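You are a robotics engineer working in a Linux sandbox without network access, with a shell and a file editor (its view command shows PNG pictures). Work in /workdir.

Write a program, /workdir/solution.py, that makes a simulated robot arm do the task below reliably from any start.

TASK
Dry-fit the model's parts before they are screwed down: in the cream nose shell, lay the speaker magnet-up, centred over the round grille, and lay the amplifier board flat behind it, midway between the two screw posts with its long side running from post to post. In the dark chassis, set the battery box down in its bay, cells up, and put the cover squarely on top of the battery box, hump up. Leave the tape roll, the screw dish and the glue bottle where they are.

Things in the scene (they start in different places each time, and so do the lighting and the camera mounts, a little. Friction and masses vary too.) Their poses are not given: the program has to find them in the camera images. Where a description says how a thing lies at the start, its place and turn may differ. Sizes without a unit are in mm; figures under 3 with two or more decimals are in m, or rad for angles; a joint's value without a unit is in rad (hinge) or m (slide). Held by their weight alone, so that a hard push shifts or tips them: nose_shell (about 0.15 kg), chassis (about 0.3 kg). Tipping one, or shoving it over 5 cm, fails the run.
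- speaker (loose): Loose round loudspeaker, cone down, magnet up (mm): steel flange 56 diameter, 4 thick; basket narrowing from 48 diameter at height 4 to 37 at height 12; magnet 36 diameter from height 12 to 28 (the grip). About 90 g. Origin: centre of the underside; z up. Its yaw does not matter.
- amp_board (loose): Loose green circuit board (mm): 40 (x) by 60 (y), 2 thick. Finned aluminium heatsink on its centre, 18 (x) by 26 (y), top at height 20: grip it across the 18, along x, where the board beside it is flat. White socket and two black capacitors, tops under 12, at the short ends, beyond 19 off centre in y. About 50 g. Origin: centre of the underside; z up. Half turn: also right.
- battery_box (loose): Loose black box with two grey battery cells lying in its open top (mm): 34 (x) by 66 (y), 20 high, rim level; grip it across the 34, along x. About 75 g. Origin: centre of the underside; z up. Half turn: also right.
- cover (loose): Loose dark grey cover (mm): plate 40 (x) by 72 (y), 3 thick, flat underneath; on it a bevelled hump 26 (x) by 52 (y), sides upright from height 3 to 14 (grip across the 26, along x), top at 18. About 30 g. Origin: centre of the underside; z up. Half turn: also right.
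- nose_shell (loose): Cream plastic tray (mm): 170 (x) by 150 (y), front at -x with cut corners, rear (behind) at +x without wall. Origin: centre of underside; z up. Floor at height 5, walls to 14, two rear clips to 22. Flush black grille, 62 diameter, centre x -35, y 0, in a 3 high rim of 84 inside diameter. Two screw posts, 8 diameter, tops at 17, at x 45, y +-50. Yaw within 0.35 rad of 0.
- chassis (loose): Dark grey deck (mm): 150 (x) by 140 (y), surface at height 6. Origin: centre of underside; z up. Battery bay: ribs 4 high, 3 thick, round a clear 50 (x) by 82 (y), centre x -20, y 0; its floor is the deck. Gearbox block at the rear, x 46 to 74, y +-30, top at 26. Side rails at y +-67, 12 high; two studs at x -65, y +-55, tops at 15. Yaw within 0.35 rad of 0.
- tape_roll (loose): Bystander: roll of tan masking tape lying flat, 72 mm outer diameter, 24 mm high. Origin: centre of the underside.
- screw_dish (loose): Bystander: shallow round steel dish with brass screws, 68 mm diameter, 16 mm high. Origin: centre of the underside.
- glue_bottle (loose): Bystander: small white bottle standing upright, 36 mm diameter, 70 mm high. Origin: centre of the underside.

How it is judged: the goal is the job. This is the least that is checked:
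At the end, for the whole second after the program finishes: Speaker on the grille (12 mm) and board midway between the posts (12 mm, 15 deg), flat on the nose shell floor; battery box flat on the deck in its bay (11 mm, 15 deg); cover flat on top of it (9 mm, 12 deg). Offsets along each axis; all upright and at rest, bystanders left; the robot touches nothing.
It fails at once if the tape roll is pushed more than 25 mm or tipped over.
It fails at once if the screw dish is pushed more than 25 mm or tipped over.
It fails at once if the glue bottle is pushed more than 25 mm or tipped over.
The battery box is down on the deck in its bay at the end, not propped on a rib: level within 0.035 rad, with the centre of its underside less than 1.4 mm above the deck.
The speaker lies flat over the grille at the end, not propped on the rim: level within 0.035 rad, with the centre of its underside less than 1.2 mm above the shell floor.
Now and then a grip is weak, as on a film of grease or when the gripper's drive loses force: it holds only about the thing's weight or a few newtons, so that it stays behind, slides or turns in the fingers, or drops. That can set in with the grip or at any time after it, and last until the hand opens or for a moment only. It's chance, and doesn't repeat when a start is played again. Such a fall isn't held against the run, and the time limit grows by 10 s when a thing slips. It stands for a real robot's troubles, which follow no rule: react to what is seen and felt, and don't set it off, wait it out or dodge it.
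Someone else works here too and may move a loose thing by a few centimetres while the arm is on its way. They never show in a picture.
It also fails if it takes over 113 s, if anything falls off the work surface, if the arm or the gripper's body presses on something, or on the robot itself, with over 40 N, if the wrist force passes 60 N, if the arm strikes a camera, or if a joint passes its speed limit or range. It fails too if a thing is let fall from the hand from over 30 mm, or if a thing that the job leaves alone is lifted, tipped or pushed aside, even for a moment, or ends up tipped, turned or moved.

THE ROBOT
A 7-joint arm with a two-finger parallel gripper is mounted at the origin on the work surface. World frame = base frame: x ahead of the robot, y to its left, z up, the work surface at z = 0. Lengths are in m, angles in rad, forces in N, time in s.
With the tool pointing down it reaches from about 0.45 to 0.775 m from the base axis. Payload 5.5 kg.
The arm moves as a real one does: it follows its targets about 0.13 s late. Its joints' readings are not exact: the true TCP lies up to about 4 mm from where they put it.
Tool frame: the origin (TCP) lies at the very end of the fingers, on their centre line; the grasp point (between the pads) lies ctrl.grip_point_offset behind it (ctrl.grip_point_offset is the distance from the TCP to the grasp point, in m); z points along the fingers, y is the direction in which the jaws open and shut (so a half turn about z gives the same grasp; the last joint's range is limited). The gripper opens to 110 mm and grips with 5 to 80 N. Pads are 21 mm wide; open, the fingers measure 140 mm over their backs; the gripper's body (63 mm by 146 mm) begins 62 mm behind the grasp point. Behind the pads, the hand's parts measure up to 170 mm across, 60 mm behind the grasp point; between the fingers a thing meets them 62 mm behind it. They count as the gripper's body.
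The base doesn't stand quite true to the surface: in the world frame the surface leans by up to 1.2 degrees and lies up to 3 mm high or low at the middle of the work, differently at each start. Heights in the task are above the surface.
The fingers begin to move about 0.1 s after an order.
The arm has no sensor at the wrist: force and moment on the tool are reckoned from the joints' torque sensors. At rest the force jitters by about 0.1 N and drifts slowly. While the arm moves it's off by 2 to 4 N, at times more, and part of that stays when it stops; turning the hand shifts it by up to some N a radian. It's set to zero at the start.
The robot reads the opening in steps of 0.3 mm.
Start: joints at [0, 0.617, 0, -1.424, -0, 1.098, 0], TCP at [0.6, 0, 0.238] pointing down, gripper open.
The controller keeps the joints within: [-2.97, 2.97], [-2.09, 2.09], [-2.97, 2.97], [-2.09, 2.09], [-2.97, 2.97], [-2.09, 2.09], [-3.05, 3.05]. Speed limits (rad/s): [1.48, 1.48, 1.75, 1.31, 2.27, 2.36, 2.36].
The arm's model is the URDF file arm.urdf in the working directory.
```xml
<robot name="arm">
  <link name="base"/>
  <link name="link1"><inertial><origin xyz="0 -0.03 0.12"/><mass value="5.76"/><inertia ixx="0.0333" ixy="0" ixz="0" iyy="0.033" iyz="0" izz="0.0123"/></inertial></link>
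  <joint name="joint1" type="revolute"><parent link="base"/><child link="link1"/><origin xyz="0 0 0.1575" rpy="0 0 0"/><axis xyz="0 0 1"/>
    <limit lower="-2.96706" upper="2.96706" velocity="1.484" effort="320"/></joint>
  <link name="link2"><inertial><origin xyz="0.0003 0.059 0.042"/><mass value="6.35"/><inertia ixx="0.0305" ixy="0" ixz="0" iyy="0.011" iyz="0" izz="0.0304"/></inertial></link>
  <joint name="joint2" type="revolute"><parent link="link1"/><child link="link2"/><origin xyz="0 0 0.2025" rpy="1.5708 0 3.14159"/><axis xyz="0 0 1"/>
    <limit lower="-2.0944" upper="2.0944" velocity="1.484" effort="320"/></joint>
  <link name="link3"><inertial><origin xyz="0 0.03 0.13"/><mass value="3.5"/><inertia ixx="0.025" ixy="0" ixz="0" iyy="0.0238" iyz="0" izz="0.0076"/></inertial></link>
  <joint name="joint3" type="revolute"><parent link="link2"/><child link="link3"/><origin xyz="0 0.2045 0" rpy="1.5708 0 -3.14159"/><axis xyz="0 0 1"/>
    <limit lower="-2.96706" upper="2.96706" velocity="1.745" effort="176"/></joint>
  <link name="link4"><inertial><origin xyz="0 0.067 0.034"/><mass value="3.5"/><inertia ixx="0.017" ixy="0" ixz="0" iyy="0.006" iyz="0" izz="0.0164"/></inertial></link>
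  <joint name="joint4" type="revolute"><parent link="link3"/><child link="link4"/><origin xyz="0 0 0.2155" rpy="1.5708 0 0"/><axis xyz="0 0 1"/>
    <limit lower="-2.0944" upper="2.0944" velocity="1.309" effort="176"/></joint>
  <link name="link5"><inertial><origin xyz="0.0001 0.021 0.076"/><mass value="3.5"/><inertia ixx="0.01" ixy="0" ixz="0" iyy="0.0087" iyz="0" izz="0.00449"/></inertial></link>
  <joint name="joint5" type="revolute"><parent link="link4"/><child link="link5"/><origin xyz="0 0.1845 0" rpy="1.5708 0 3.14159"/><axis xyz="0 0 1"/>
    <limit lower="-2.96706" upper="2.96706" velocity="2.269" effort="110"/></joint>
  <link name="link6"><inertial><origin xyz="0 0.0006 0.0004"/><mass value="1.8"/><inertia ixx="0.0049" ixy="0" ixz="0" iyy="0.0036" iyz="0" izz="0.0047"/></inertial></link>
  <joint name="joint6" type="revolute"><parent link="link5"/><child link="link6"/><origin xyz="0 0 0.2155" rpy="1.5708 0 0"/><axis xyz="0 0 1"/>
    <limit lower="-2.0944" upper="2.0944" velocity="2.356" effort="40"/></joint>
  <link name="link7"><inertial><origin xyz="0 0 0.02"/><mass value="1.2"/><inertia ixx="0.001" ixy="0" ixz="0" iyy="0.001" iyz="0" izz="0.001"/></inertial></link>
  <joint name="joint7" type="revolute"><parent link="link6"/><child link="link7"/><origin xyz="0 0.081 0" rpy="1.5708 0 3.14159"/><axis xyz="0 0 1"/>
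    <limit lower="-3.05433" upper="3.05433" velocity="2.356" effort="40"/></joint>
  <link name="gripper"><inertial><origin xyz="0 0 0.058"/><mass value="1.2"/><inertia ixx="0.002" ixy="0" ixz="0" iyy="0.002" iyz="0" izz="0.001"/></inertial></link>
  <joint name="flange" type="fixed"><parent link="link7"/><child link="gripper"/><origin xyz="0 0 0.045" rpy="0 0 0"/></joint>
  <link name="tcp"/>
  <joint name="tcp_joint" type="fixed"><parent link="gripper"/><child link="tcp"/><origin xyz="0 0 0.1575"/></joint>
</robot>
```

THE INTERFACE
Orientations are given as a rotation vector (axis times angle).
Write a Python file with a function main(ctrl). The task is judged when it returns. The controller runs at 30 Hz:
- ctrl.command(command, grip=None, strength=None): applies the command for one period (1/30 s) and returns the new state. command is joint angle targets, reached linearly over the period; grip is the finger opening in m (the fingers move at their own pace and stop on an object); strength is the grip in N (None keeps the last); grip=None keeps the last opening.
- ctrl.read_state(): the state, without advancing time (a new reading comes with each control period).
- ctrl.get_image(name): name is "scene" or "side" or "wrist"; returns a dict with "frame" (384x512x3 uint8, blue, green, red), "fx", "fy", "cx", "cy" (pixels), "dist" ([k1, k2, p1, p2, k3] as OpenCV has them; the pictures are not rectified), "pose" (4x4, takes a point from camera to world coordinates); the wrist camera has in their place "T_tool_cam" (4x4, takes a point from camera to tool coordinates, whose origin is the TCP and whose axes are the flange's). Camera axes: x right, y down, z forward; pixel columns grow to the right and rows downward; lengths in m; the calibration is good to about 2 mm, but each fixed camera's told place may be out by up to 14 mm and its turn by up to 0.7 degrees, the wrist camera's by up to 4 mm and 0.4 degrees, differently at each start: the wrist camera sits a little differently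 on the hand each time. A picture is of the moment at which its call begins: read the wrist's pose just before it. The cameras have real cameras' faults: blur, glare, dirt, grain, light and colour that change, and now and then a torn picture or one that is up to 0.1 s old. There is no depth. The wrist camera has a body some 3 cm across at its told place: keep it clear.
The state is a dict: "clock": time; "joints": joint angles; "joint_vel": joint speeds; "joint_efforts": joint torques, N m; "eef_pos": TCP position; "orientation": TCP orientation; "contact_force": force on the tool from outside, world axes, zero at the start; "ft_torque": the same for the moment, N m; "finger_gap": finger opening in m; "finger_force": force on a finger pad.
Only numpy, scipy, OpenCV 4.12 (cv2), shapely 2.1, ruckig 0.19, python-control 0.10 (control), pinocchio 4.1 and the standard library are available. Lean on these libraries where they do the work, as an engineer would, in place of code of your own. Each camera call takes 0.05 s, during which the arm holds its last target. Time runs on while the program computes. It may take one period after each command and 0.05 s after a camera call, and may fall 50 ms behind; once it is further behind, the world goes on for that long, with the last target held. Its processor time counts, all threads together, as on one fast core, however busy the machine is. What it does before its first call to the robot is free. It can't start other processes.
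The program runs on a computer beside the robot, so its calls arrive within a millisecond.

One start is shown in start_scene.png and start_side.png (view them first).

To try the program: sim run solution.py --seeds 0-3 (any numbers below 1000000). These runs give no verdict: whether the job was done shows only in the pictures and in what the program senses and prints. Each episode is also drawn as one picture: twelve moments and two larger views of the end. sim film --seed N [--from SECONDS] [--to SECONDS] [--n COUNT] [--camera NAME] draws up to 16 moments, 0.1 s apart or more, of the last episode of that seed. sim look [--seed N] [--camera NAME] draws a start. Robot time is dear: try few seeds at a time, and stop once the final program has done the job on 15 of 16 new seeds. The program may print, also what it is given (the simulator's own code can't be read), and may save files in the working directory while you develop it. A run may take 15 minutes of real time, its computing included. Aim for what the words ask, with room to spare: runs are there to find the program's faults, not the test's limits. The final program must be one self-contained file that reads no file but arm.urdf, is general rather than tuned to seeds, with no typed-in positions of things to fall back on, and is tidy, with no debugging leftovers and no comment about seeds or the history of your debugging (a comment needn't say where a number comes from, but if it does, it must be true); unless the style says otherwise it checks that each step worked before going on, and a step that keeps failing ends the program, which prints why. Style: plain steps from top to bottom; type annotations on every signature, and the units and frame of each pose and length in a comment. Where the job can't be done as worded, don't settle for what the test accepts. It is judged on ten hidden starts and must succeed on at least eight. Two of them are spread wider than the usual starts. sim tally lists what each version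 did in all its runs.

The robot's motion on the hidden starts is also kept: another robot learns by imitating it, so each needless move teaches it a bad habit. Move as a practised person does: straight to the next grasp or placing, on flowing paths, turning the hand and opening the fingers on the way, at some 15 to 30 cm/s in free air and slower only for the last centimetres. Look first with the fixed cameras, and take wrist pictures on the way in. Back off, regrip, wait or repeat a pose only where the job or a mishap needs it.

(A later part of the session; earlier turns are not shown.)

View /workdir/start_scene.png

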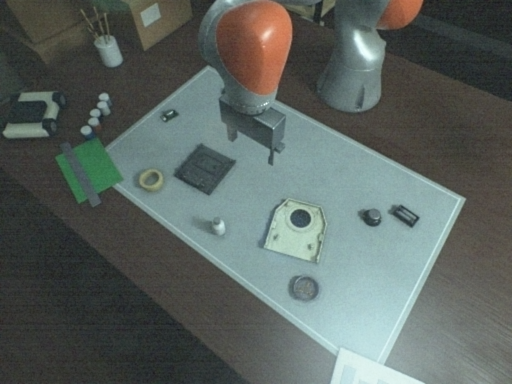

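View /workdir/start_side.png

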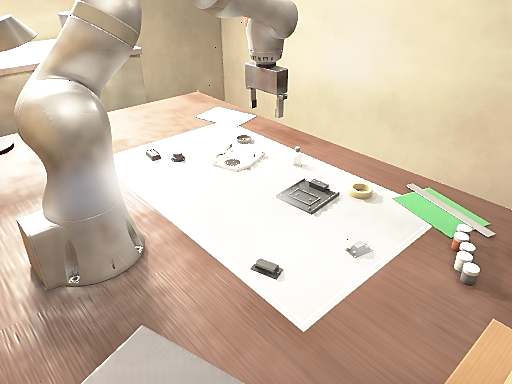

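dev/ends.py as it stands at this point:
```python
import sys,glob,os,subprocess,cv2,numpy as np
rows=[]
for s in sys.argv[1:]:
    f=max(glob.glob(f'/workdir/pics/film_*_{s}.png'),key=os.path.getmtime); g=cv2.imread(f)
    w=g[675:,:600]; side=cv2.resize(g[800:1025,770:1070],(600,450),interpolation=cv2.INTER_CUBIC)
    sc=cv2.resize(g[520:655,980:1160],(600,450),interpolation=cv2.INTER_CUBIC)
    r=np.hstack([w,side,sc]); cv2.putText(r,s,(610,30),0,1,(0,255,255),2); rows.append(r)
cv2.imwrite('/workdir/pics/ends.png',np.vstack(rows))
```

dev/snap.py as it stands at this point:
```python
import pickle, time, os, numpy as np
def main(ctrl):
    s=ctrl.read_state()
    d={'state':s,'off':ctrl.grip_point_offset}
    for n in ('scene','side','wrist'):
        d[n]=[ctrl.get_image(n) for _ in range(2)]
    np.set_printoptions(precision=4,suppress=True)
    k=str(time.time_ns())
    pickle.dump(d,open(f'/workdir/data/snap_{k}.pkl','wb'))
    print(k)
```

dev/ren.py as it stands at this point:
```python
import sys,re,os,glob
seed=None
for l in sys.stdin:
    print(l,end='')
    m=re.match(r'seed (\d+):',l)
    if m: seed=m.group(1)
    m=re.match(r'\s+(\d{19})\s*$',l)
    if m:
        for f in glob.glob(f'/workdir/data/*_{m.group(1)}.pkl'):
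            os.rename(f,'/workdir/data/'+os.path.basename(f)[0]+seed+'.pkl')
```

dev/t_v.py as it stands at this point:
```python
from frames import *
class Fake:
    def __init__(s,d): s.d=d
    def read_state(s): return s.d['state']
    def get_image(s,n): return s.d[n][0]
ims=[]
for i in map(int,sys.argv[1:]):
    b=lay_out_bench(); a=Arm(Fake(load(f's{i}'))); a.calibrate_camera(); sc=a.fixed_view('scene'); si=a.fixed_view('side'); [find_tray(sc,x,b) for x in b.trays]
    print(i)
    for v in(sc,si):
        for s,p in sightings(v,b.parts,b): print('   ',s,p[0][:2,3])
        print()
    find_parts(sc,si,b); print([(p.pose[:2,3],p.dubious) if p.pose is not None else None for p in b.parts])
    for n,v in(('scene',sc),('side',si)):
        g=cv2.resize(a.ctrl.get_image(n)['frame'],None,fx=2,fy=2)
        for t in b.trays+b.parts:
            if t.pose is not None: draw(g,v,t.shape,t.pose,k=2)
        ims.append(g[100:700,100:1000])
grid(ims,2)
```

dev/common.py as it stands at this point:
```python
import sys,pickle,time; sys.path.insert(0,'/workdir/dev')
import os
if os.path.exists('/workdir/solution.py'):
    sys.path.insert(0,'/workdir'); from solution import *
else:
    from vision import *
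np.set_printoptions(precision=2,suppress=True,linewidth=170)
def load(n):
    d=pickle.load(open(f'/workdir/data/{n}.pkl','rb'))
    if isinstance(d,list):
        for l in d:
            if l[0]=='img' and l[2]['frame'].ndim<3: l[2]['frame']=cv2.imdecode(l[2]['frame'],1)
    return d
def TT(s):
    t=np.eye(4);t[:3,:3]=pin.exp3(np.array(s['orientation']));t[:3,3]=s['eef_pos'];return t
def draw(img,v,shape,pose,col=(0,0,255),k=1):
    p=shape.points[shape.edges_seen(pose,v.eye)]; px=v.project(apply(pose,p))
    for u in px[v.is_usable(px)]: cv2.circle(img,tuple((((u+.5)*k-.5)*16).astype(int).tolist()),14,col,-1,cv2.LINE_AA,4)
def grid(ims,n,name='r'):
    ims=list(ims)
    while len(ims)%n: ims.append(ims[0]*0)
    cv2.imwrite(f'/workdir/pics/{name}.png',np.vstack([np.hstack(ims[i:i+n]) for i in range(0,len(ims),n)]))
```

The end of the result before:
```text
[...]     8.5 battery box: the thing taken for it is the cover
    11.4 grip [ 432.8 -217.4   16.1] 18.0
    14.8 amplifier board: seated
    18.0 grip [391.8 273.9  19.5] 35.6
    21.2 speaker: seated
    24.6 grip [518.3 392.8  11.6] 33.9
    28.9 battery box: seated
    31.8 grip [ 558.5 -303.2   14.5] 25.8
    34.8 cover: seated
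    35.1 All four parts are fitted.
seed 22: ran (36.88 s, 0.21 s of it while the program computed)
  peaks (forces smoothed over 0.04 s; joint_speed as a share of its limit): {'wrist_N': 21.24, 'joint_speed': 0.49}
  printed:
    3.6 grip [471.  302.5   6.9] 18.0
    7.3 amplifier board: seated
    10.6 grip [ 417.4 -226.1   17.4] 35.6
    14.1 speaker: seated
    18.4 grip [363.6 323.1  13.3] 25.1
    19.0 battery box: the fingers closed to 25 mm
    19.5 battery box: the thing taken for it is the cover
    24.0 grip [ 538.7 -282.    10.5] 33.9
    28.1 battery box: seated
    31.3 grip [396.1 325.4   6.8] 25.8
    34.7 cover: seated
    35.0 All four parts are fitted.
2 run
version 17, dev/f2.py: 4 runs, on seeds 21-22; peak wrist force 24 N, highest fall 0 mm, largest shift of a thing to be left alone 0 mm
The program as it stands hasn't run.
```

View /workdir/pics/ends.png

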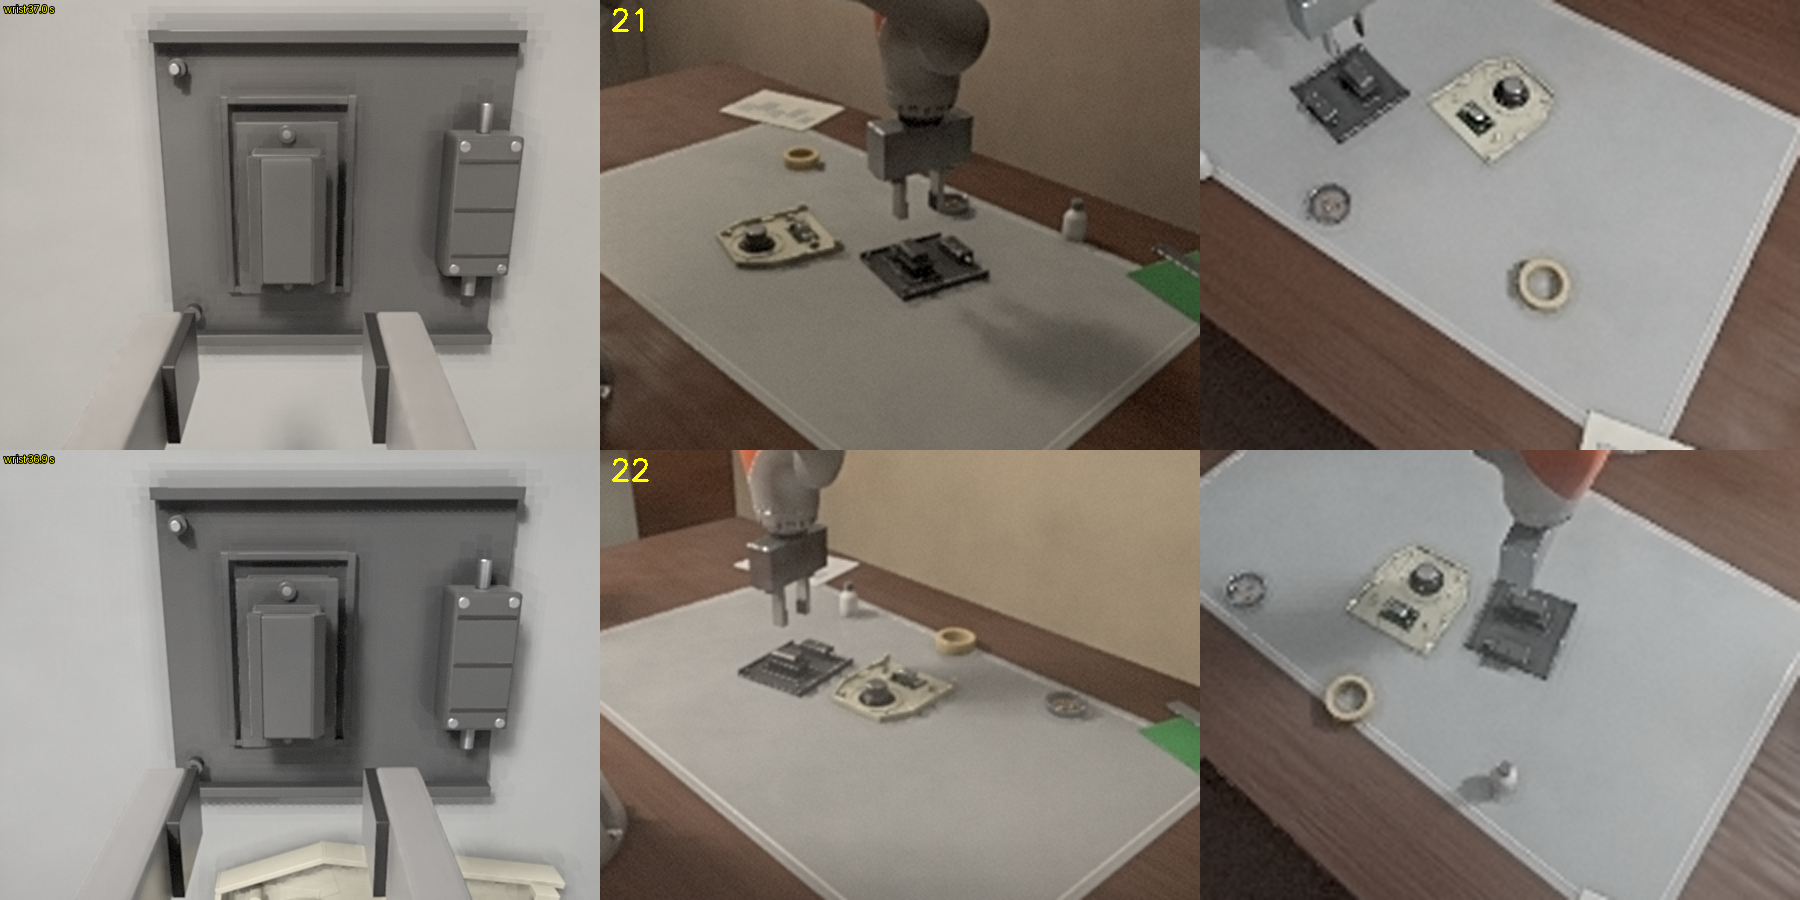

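```bash
cd /workdir; export OMP_NUM_THREADS=1 OPENBLAS_NUM_THREADS=1; awk 'length>120' solution.py; diff dev/v14.py solution.py | grep '^>' | head -130; sim run solution.py --seeds 500-503 | grep -v drawn; python3 dev/ends.py 500 501 502 503; sim tally | tail -1
```

View /workdir/pics/ends.png

```text
> def evidence(likenesses: Array) -> Array:
>     """Likenesses on a scale on which they can be added: the last bit of resemblance counts for most."""
>     return -np.log(1 - np.clip(likenesses, 0, 0.98) ** 2)
> 
> 
>     leeway: float = 0.0                # m by which the grip may be moved along its long side
>     likenesses, poses = likeness(view, shapes, part.pose[:3, 3])
>     allowances = {BATTERY: 0.25, BOARD: -0.45}  # the box's portrait is poor; the board's edges also fit the cover
>     scores = evidence(likenesses) + 2 * matches + [allowances.get(shape, 0.0) for shape in shapes]
>     if matches[best] < CLEAR_MATCH and (likenesses[best] < LEAST_LIKENESS or scores[best] < scores[-1]):
>         part.expect_at(None if actual.dubious else actual.pose)
>         for i, k in zip(*linear_sum_assignment([evidence(scores) for scores, _ in spots], maximize=True)):
>             scores, poses = spots[i]
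>             parts[k].expect_at(poses[k])
>             parts[k].dubious = i in hidden or scores[k] < max(beyond_doubt, scores.max() - 0.05)
> TIGHT = 0.004      # m, the same where there is little room
> @dataclass
> class Grasp:
>     """A way to take hold of a part."""
>     goal: Array           # arm coordinates
>     slide: float = 0.0    # m from the part's middle, along the tool's x axis
>     slack: float = SLACK  # m between each open finger and the part
> 
> 
> def plan_grasp(part: Part, bench: Bench, last: Grasp) -> Grasp:
>     """A grasp at which the open fingers clear the things around, as like the last one planned as may be."""
>     slides = dict.fromkeys([last.slide, *part.leeway * np.array([0, 0.5, -0.5, 1, -1])])
>     turns = (0, 0.4, -0.4, 0.8, -0.8, 1.2, -1.2, 1.6) if is_round else (0,)
>     for slack, slide, turn in product(dict.fromkeys([last.slack, TIGHT]), slides, turns):
>         goal = hand_goal(centre, grip, is_round, last.goal[TWIST] + turn)
>         along = to_tool_pose(goal)[:3, 0] * [1, 1, 0]
>         goal = hand_goal(make_pose(slide * along) @ centre, grip, is_round, goal[TWIST])
>         # Points (m, tool frame) under the open fingers, and a little beyond.
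>         across = part.width / 2 + np.linspace(0.002, slack + 0.018, 10)
>         fingers = np.array(list(product(np.linspace(-0.013, 0.013, 7), np.r_[across, -across], [0.0])))
>         clear = bench.tops(apply(to_tool_pose(goal), fingers), part).max() + 0.002  # m, world
>         if clear <= goal[HEIGHT]:
>             return Grasp(goal, slide, slack)
>         goal[HEIGHT] = clear
>         options.append(Grasp(goal, slide, slack))
>     grasp = min(options, key=lambda option: round(option.goal[HEIGHT], 3))
>     grasp.goal[HEIGHT] = min(grasp.goal[HEIGHT], part.pose[2, 3] + highest)
>     return grasp
>     def aim(_: float) -> Array:
>         arm.opening = part.width + 2 * grasp.slack
>         return grasp.goal.copy()
> 
>         grasp = plan_grasp(part, bench, grasp)
>     grasp = plan_grasp(part, bench, Grasp(arm.at))
>     if home_in(arm, part, aim, look, is_seated, 0.0) is None:
>     closed_to = arm.gap
>     if abs(closed_to - part.width) > 0.003:
>         arm.move_fingers(part.width + 2 * grasp.slack)
>         if not part.handled:  # it may be another part after all
>             part.recognised = False
>             bench.soundings.pop(part, None)
>     part.handled = True
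>         for part in bench.to_fit():
>             if not part.recognised:  # what was taken for it may be the missing part
>                 part.pose = None
>                    width=0.034, tip_heights=(0.008, 0.016), leeway=0.014)
>                  width=0.026, tip_heights=(0.007, 0.011), leeway=0.014, tolerance=0.0045)
seed 500: ran (15.31 s, 0.16 s of it while the program computed)
  peaks (forces smoothed over 0.04 s; joint_speed as a share of its limit): {'wrist_N': 12.31, 'joint_speed': 0.67}
  printed:
    battery box: seated
    Stopped: the nose shell is out of reach.
seed 501: ran (32.05 s, 0.1 s of it while the program computed)
  peaks (forces smoothed over 0.04 s; joint_speed as a share of its limit): {'wrist_N': 17.7, 'joint_speed': 0.48}
  printed:
    speaker: seated
    battery box: seated
    amplifier board: seated
    cover: seated
    All four parts are fitted.
seed 502: ran (30.94 s, 0.17 s of it while the program computed)
  peaks (forces smoothed over 0.04 s; joint_speed as a share of its limit): {'wrist_N': 15.45, 'joint_speed': 0.59}; upsets: ['speaker was moved 20 mm at 1.5 s']
  printed:
    amplifier board: seated
    speaker: seated
    battery box: it may not lie right, and is looked at from above
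    battery box: seated
    cover: seated
    All four parts are fitted.
seed 503: ran (32.22 s, 0.13 s of it while the program computed)
  peaks (forces smoothed over 0.04 s; joint_speed as a share of its limit): {'wrist_N': 20.82, 'joint_speed': 0.42}
  printed:
    speaker: seated
    battery box: seated
    cover: seated
    amplifier board: seated
    All four parts are fitted.
4 run
version 18, solution.py as it stands: 4 runs, on seeds 500-503; peak wrist force 21 N, highest fall 0 mm, largest shift of a thing to be left alone 0 mm
```

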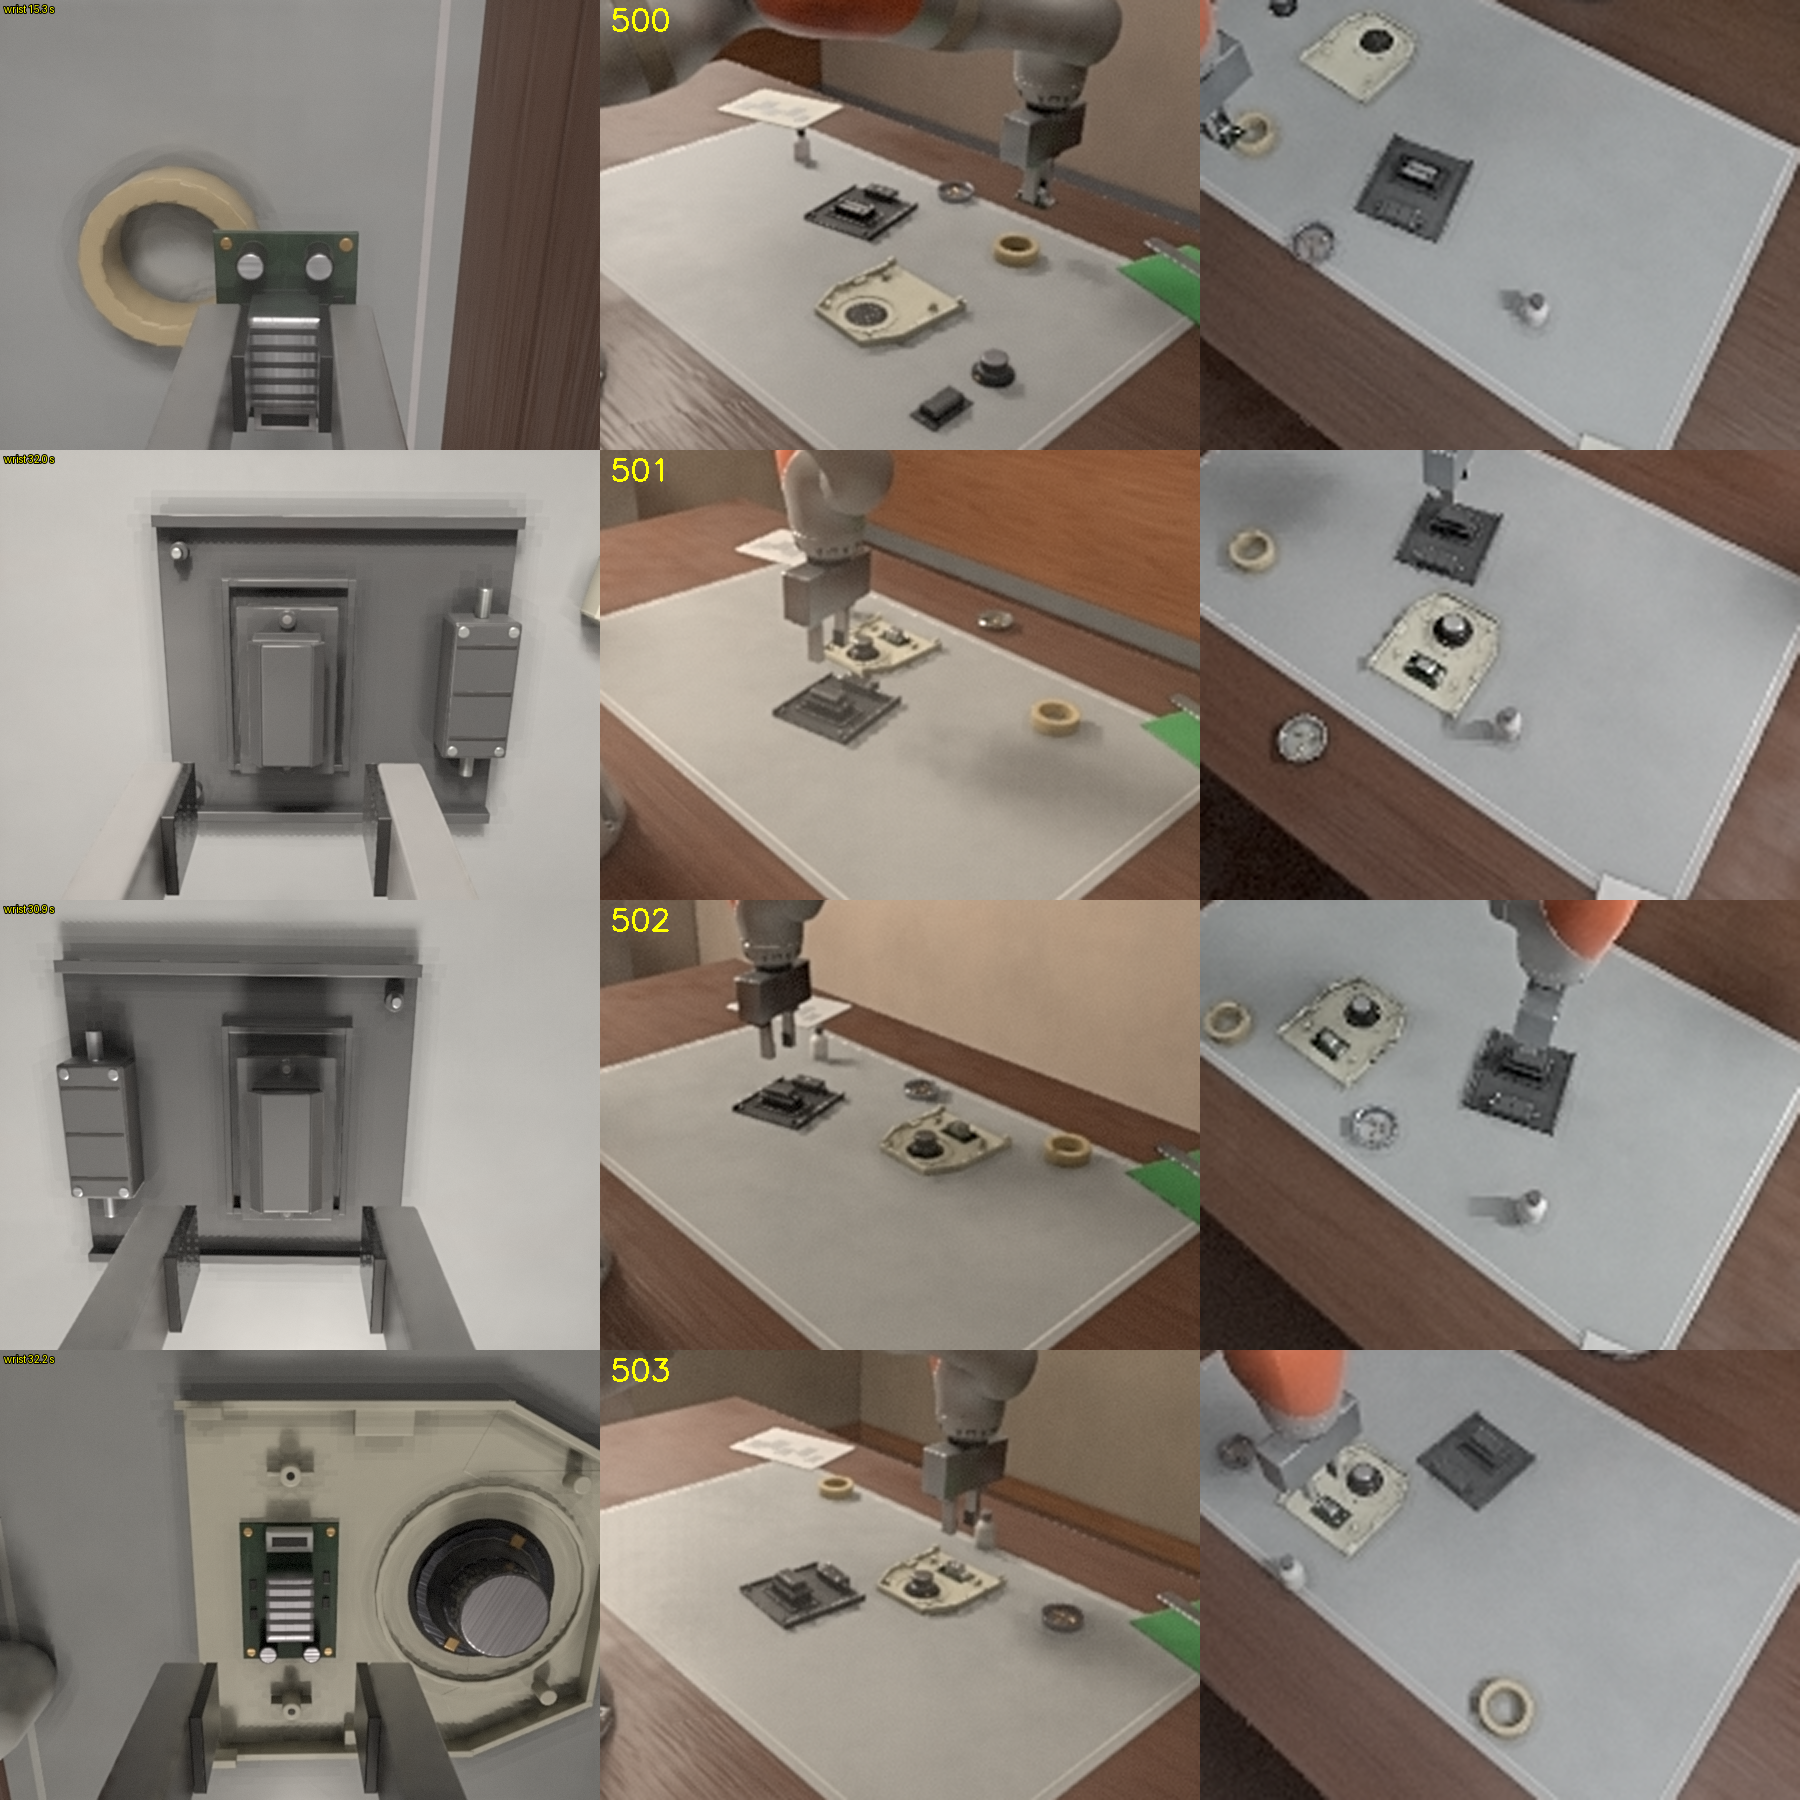

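```bash
cd /workdir; export OMP_NUM_THREADS=1 OPENBLAS_NUM_THREADS=1; cp solution.py dev/v18.py; sim run dev/snap.py --seeds 500 | python3 dev/ren.py >/dev/null; python3 dev/t_v.py 500; python3 - <<'E'
import sys; sys.path.insert(0,'dev')
from common import *
a=cv2.imread('pics/r.png'); w=cv2.resize(load('s500')['wrist'][0]['frame'],(800,600)); cv2.imwrite('pics/r.png',np.vstack([a,np.hstack([w,np.zeros((600,1000,3),'u1')])]))
E
```

View /workdir/pics/r.png

```text
500
    [0.97 0.87 0.66 0.81] [ 0.45 -0.41]
    [0.85 0.88 0.76 0.94] [ 0.36 -0.41]
    [0.64 0.74 0.94 0.88] [0.61 0.24]
    [0.88 0.96 0.72 0.87] [0.4  0.26]

    [0.95 0.83 0.57 0.78] [ 0.44 -0.41]
    [0.83 0.86 0.73 0.93] [ 0.34 -0.42]
    [0.93 0.83 0.54 0.78] [ 0.41 -0.21]
    [0.72 0.75 0.51 0.72] [0.37 0.22]
    [0.53 0.52 0.61 0.67] [0.68 0.26]

[(array([ 0.45, -0.41]), np.False_), (array([0.4 , 0.26]), np.False_), (array([0.61, 0.24]), np.False_), (array([ 0.36, -0.41]), np.False_)]
```

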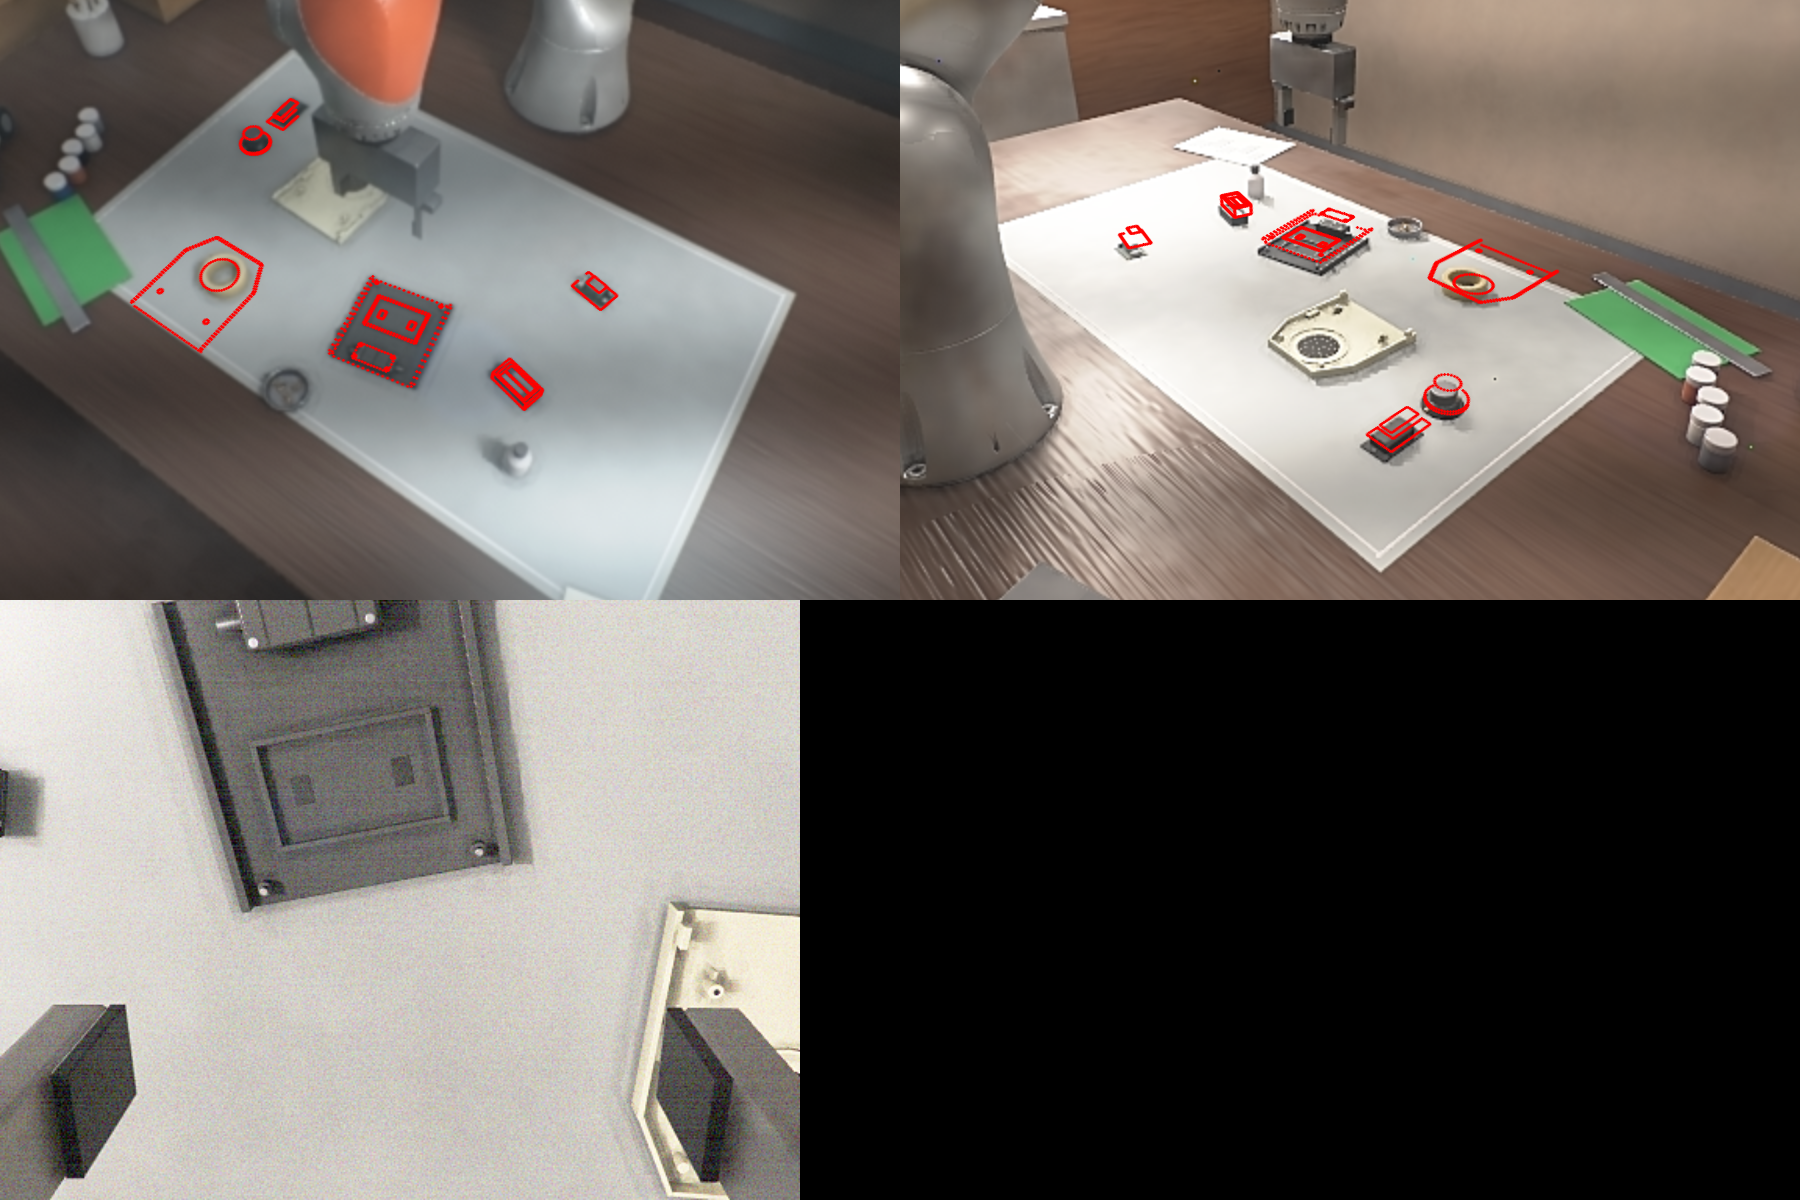

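```bash
cd /workdir; export OMP_NUM_THREADS=1 OPENBLAS_NUM_THREADS=1; diff -q solution.py dev/v18.py; for r in 600-609 610-619 620-629 630-639; do sim run dev/snap.py --seeds $r | python3 dev/ren.py | tail -1; done
cat > dev/t_tr.py <<'E'
from common import *
import glob,re
class Fake:
    def __init__(s,d): s.d=d
    def read_state(s): return s.d['state']
    def get_image(s,n): return s.d[n][0]
def starts():
    for i in sorted(int(re.findall(r'\d+',f)[0]) for f in glob.glob('data/s[0-9]*.pkl')):
        b=lay_out_bench(); a=Arm(Fake(load(f's{i}'))); a.camera=np.asarray(a.ctrl.get_image('wrist')['T_tool_cam'])
        yield i,b,a,a.fixed_view('scene'),a.fixed_view('side')
if __name__=='__main__':
  for i,b,a,sc,si in starts():
    out=[]
    for v in (sc,si):
        b=lay_out_bench(); [find_tray(v,x,b) for x in b.trays]; out.append([x.pose for x in b.trays])
    s=str(i)
    for k,t in enumerate(b.trays):
        d=np.linalg.norm((out[0][k]-out[1][k])[:2,3])
        s+='  | %s d=%3.0f'%(out[0][k][:2,3],d*1000)
        for v,o in zip((sc,si),out):
            f=refine(v,t.shape,o[k],SLIGHTLY); s+=' m%.2f v%.2f'%(f.match,f.in_view)
        s+=' <<<' if d>.05 else ''
    print(s)
E
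python3 dev/t_tr.py
```

```text
10 run
10 run
10 run
10 run
0  | [ 0.56 -0.18] d= 14 m0.23 v0.97 m0.51 v1.00  | [0.66 0.08] d=  9 m0.53 v1.00 m0.58 v1.00
1  | [0.68 0.17] d= 48 m0.27 v1.00 m0.55 v1.00  | [ 0.57 -0.12] d= 34 m0.49 v1.00 m0.63 v1.00
2  | [ 0.59 -0.03] d= 19 m0.27 v1.00 m0.49 v1.00  | [0.65 0.19] d= 28 m0.55 v1.00 m0.60 v1.00
3  | [0.65 0.15] d= 27 m0.32 v1.00 m0.50 v1.00  | [ 0.49 -0.03] d= 28 m0.51 v0.77 m0.65 v1.00
4  | [ 0.53 -0.04] d=  4 m0.24 v0.98 m0.48 v1.00  | [0.61 0.14] d=  3 m0.56 v1.00 m0.66 v1.00
5  | [0.55 0.17] d=167 m0.27 v1.00 m0.41 v1.00 <<<  | [ 0.47 -0.07] d= 15 m0.46 v0.64 m0.44 v1.00
6  | [ 0.54 -0.04] d= 24 m0.26 v0.98 m0.49 v1.00  | [0.51 0.22] d= 31 m0.55 v1.00 m0.64 v1.00
7  | [0.66 0.14] d= 21 m0.28 v1.00 m0.47 v1.00  | [ 0.56 -0.07] d=  4 m0.52 v0.94 m0.51 v1.00
8  | [ 0.49 -0.15] d= 33 m0.25 v0.86 m0.51 v1.00  | [0.5  0.04] d= 32 m0.53 v0.91 m0.60 v1.00
9  | [0.64 0.16] d= 29 m0.26 v1.00 m0.56 v1.00  | [ 0.6  -0.14] d= 17 m0.46 v1.00 m0.65 v1.00
10  | [ 0.65 -0.22] d=  8 m0.24 v1.00 m0.45 v1.00  | [0.68 0.11] d= 12 m0.55 v1.00 m0.64 v1.00
11  | [ 0.56 -0.17] d= 22 m0.24 v0.93 m0.49 v1.00  | [0.61 0.1 ] d= 26 m0.55 v1.00 m0.55 v1.00
12  | [0.55 0.2 ] d= 31 m0.23 v1.00 m0.56 v1.00  | [ 0.65 -0.05] d= 23 m0.53 v1.00 m0.65 v1.00
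13  | [0.64 0.22] d= 21 m0.27 v1.00 m0.56 v1.00  | [ 0.53 -0.06] d= 11 m0.46 v0.85 m0.71 v1.00
14  | [0.55 0.2 ] d= 29 m0.30 v1.00 m0.55 v1.00  | [ 0.64 -0.04] d= 17 m0.52 v1.00 m0.66 v1.00
15  | [ 0.5  -0.16] d= 47 m0.25 v0.64 m0.57 v1.00  | [0.5  0.11] d= 28 m0.48 v1.00 m0.62 v1.00
16  | [0.59 0.1 ] d= 17 m0.25 v1.00 m0.56 v1.00  | [ 0.63 -0.2 ] d= 20 m0.43 v1.00 m0.66 v1.00
17  | [ 0.6  -0.07] d= 21 m0.26 v1.00 m0.48 v1.00  | [0.47 0.13] d= 18 m0.47 v1.00 m0.65 v1.00
18  | [0.61 0.17] d= 17 m0.27 v1.00 m0.50 v1.00  | [ 0.57 -0.06] d= 11 m0.50 v1.00 m0.56 v1.00
19  | [0.59 0.23] d= 11 m0.28 v1.00 m0.48 v1.00  | [ 0.55 -0.19] d=  8 m0.47 v0.85 m0.63 v1.00
20  | [0.55 0.01] d=  6 m0.26 v0.99 m0.52 v1.00  | [ 0.62 -0.17] d=  9 m0.49 v1.00 m0.65 v1.00
21  | [ 0.58 -0.16] d= 22 m0.21 v0.96 m0.50 v1.00  | [0.46 0.07] d= 23 m0.44 v0.94 m0.63 v1.00
22  | [0.52 0.15] d=  7 m0.32 v1.00 m0.48 v1.00  | [ 0.58 -0.02] d= 13 m0.51 v1.00 m0.54 v1.00
23  | [ 0.63 -0.15] d= 16 m0.30 v1.00 m0.49 v1.00  | [0.53 0.07] d= 25 m0.49 v1.00 m0.60 v1.00
24  | [0.49 0.21] d= 19 m0.28 v1.00 m0.49 v1.00  | [ 0.64 -0.16] d= 22 m0.46 v1.00 m0.66 v1.00
25  | [ 0.46 -0.14] d= 22 m0.22 v0.56 m0.58 v1.00  | [0.46 0.06] d= 23 m0.48 v0.96 m0.69 v1.00
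26  | [ 0.67 -0.17] d= 17 m0.26 v1.00 m0.50 v1.00  | [0.67 0.17] d= 17 m0.53 v1.00 m0.45 v1.00
27  | [0.49 0.14] d= 31 m0.31 v1.00 m0.46 v1.00  | [ 0.72 -0.04] d= 32 m0.43 v1.00 m0.57 v1.00
28  | [ 0.64 -0.03] d= 25 m0.29 v1.00 m0.43 v1.00  | [0.49 0.25] d= 28 m0.58 v1.00 m0.55 v1.00
29  | [ 0.66 -0.25] d= 23 m0.20 v1.00 m0.44 v1.00  | [0.5  0.12] d= 28 m0.50 v1.00 m0.59 v1.00
106  | [0.65 0.08] d= 16 m0.26 v1.00 m0.57 v1.00  | [ 0.63 -0.2 ] d= 17 m0.45 v1.00 m0.71 v1.00
107  | [ 0.57 -0.05] d= 37 m0.28 v1.00 m0.48 v1.00  | [0.52 0.21] d= 42 m0.57 v1.00 m0.64 v1.00
114  | [0.48 0.12] d= 14 m0.22 v1.00 m0.53 v1.00  | [ 0.51 -0.2 ] d= 18 m0.51 v0.60 m0.68 v1.00
202  | [ 0.57 -0.04] d= 21 m0.27 v1.00 m0.52 v1.00  | [0.57 0.15] d= 31 m0.57 v1.00 m0.66 v1.00
203  | [ 0.51 -0.02] d= 11 m0.24 v0.85 m0.52 v1.00  | [0.71 0.12] d= 22 m0.41 v1.00 m0.63 v1.00
407  | [ 0.56 -0.15] d=  4 m0.24 v1.00 m0.53 v1.00  | [0.48 0.21] d=  7 m0.56 v1.00 m0.68 v1.00
500  | [0.64 0.03] d= 39 m0.24 v1.00 m0.51 v1.00  | [ 0.75 -0.26] d=308 m0.17 v1.00 m0.65 v1.00 <<<
600  | [ 0.56 -0.01] d= 17 m0.30 v0.99 m0.39 v1.00  | [0.65 0.19] d= 22 m0.54 v1.00 m0.43 v1.00
601  | [ 0.67 -0.03] d= 54 m0.25 v1.00 m0.43 v1.00 <<<  | [0.54 0.17] d= 51 m0.50 v1.00 m0.61 v1.00 <<<
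602  | [0.56 0.19] d= 34 m0.32 v1.00 m0.44 v1.00  | [ 0.6  -0.11] d= 43 m0.50 v1.00 m0.58 v1.00
603  | [0.6  0.16] d=450 m0.25 v1.00 m0.22 v1.00 <<<  | [ 0.52 -0.07] d=213 m0.52 v0.74 m0.21 v1.00 <<<
604  | [ 0.66 -0.15] d= 15 m0.21 v1.00 m0.48 v1.00  | [0.53 0.07] d= 32 m0.55 v1.00 m0.38 v1.00
605  | [0.62 0.16] d= 19 m0.28 v1.00 m0.47 v1.00  | [ 0.54 -0.02] d= 21 m0.50 v0.84 m0.64 v1.00
606  | [0.66 0.12] d= 23 m0.34 v1.00 m0.46 v1.00  | [ 0.55 -0.14] d= 22 m0.57 v0.92 m0.63 v1.00
607  | [ 0.47 -0.17] d= 63 m0.24 v0.48 m0.59 v1.00 <<<  | [0.63 0.01] d= 23 m0.40 v1.00 m0.64 v1.00
608  | [0.64 0.04] d= 45 m0.27 v1.00 m0.47 v1.00  | [ 0.69 -0.2 ] d= 60 m0.46 v1.00 m0.59 v1.00 <<<
609  | [ 0.48 -0.04] d= 14 m0.26 v0.77 m0.47 v1.00  | [0.49 0.14] d= 12 m0.48 v1.00 m0.61 v1.00
610  | [ 0.63 -0.07] d= 31 m0.25 v1.00 m0.43 v1.00  | [0.65 0.14] d= 36 m0.56 v1.00 m0.56 v1.00
611  | [ 0.57 -0.14] d= 17 m0.28 v0.99 m0.49 v1.00  | [0.51 0.19] d= 16 m0.52 v1.00 m0.56 v1.00
612  | [0.57 0.24] d= 40 m0.31 v1.00 m0.51 v1.00  | [ 0.49 -0.04] d= 37 m0.47 v0.82 m0.66 v1.00
613  | [0.59 0.09] d=  4 m0.25 v1.00 m0.52 v1.00  | [ 0.68 -0.23] d=  4 m0.41 v1.00 m0.66 v1.00
614  | [0.51 0.09] d= 28 m0.30 v1.00 m0.49 v1.00  | [ 0.61 -0.23] d= 19 m0.49 v1.00 m0.58 v1.00
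615  | [ 0.52 -0.19] d= 20 m0.21 v0.70 m0.53 v1.00  | [0.64 0.02] d= 19 m0.55 v1.00 m0.56 v1.00
616  | [ 0.52 -0.09] d= 23 m0.27 v0.91 m0.42 v1.00  | [0.51 0.18] d= 25 m0.52 v1.00 m0.35 v1.00
617  | [0.59 0.2 ] d= 39 m0.27 v1.00 m0.59 v1.00  | [ 0.66 -0.09] d= 27 m0.47 v1.00 m0.69 v1.00
618  | [0.65 0.04] d= 31 m0.24 v1.00 m0.44 v1.00  | [ 0.46 -0.16] d= 32 m0.47 v0.41 m0.56 v1.00
619  | [ 0.59 -0.19] d= 13 m0.26 v1.00 m0.48 v1.00  | [0.53 0.17] d= 19 m0.51 v1.00 m0.63 v1.00
620  | [ 0.53 -0.13] d= 30 m0.27 v0.97 m0.47 v1.00  | [0.69 0.07] d= 37 m0.49 v1.00 m0.61 v1.00
621  | [ 0.51 -0.16] d= 23 m0.23 v0.64 m0.52 v1.00  | [0.63 0.17] d= 16 m0.58 v1.00 m0.65 v1.00
622  | [ 0.67 -0.23] d= 11 m0.24 v1.00 m0.53 v1.00  | [0.66 0.09] d=  9 m0.50 v1.00 m0.67 v1.00
623  | [ 0.48 -0.08] d= 28 m0.25 v0.57 m0.57 v1.00  | [0.57 0.1 ] d= 27 m0.55 v1.00 m0.68 v1.00
624  | [0.54 0.07] d= 26 m0.26 v0.99 m0.46 v1.00  | [ 0.62 -0.17] d=  7 m0.47 v1.00 m0.59 v1.00
625  | [ 0.68 -0.03] d= 32 m0.26 v1.00 m0.55 v1.00  | [0.59 0.23] d= 36 m0.52 v1.00 m0.68 v1.00
626  | [0.49 0.18] d= 29 m0.29 v1.00 m0.56 v1.00  | [ 0.52 -0.11] d=  4 m0.58 v0.77 m0.70 v1.00
627  | [0.67 0.16] d= 47 m0.31 v1.00 m0.49 v1.00  | [ 0.66 -0.02] d= 40 m0.47 v1.00 m0.62 v1.00
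628  | [0.66 0.15] d= 31 m0.30 v1.00 m0.49 v1.00  | [ 0.62 -0.04] d= 34 m0.55 v1.00 m0.68 v1.00
629  | [ 0.52 -0.06] d= 33 m0.22 v0.90 m0.53 v1.00  | [0.55 0.16] d= 39 m0.54 v1.00 m0.67 v1.00
630  | [0.66 0.05] d= 54 m0.28 v1.00 m0.52 v1.00 <<<  | [ 0.7  -0.15] d= 53 m0.50 v1.00 m0.63 v1.00 <<<
631  | [0.65 0.1 ] d=  9 m0.31 v1.00 m0.49 v1.00  | [ 0.62 -0.16] d= 18 m0.46 v1.00 m0.61 v1.00
632  | [0.58 0.02] d= 36 m0.28 v1.00 m0.46 v1.00  | [ 0.53 -0.17] d= 28 m0.47 v0.84 m0.60 v1.00
633  | [0.44 0.04] d= 38 m0.24 v0.94 m0.53 v1.00  | [ 0.64 -0.13] d= 24 m0.49 v1.00 m0.61 v1.00
634  | [0.63 0.1 ] d= 42 m0.24 v1.00 m0.53 v1.00  | [ 0.62 -0.17] d= 26 m0.51 v1.00 m0.67 v1.00
635  | [0.64 0.07] d= 19 m0.30 v1.00 m0.43 v1.00  | [ 0.61 -0.12] d= 26 m0.49 v1.00 m0.42 v1.00
636  | [ 0.64 -0.15] d= 18 m0.26 v1.00 m0.51 v1.00  | [0.61 0.05] d= 19 m0.59 v1.00 m0.68 v1.00
637  | [ 0.61 -0.08] d= 31 m0.27 v1.00 m0.47 v1.00  | [0.5  0.18] d= 30 m0.44 v1.00 m0.53 v1.00
638  | [0.48 0.18] d= 51 m0.27 v1.00 m0.45 v1.00 <<<  | [ 0.64 -0.03] d= 45 m0.51 v1.00 m0.57 v1.00
639  | [ 0.58 -0.13] d= 12 m0.24 v1.00 m0.46 v1.00  | [0.66 0.19] d= 23 m0.52 v1.00 m0.60 v1.00
```

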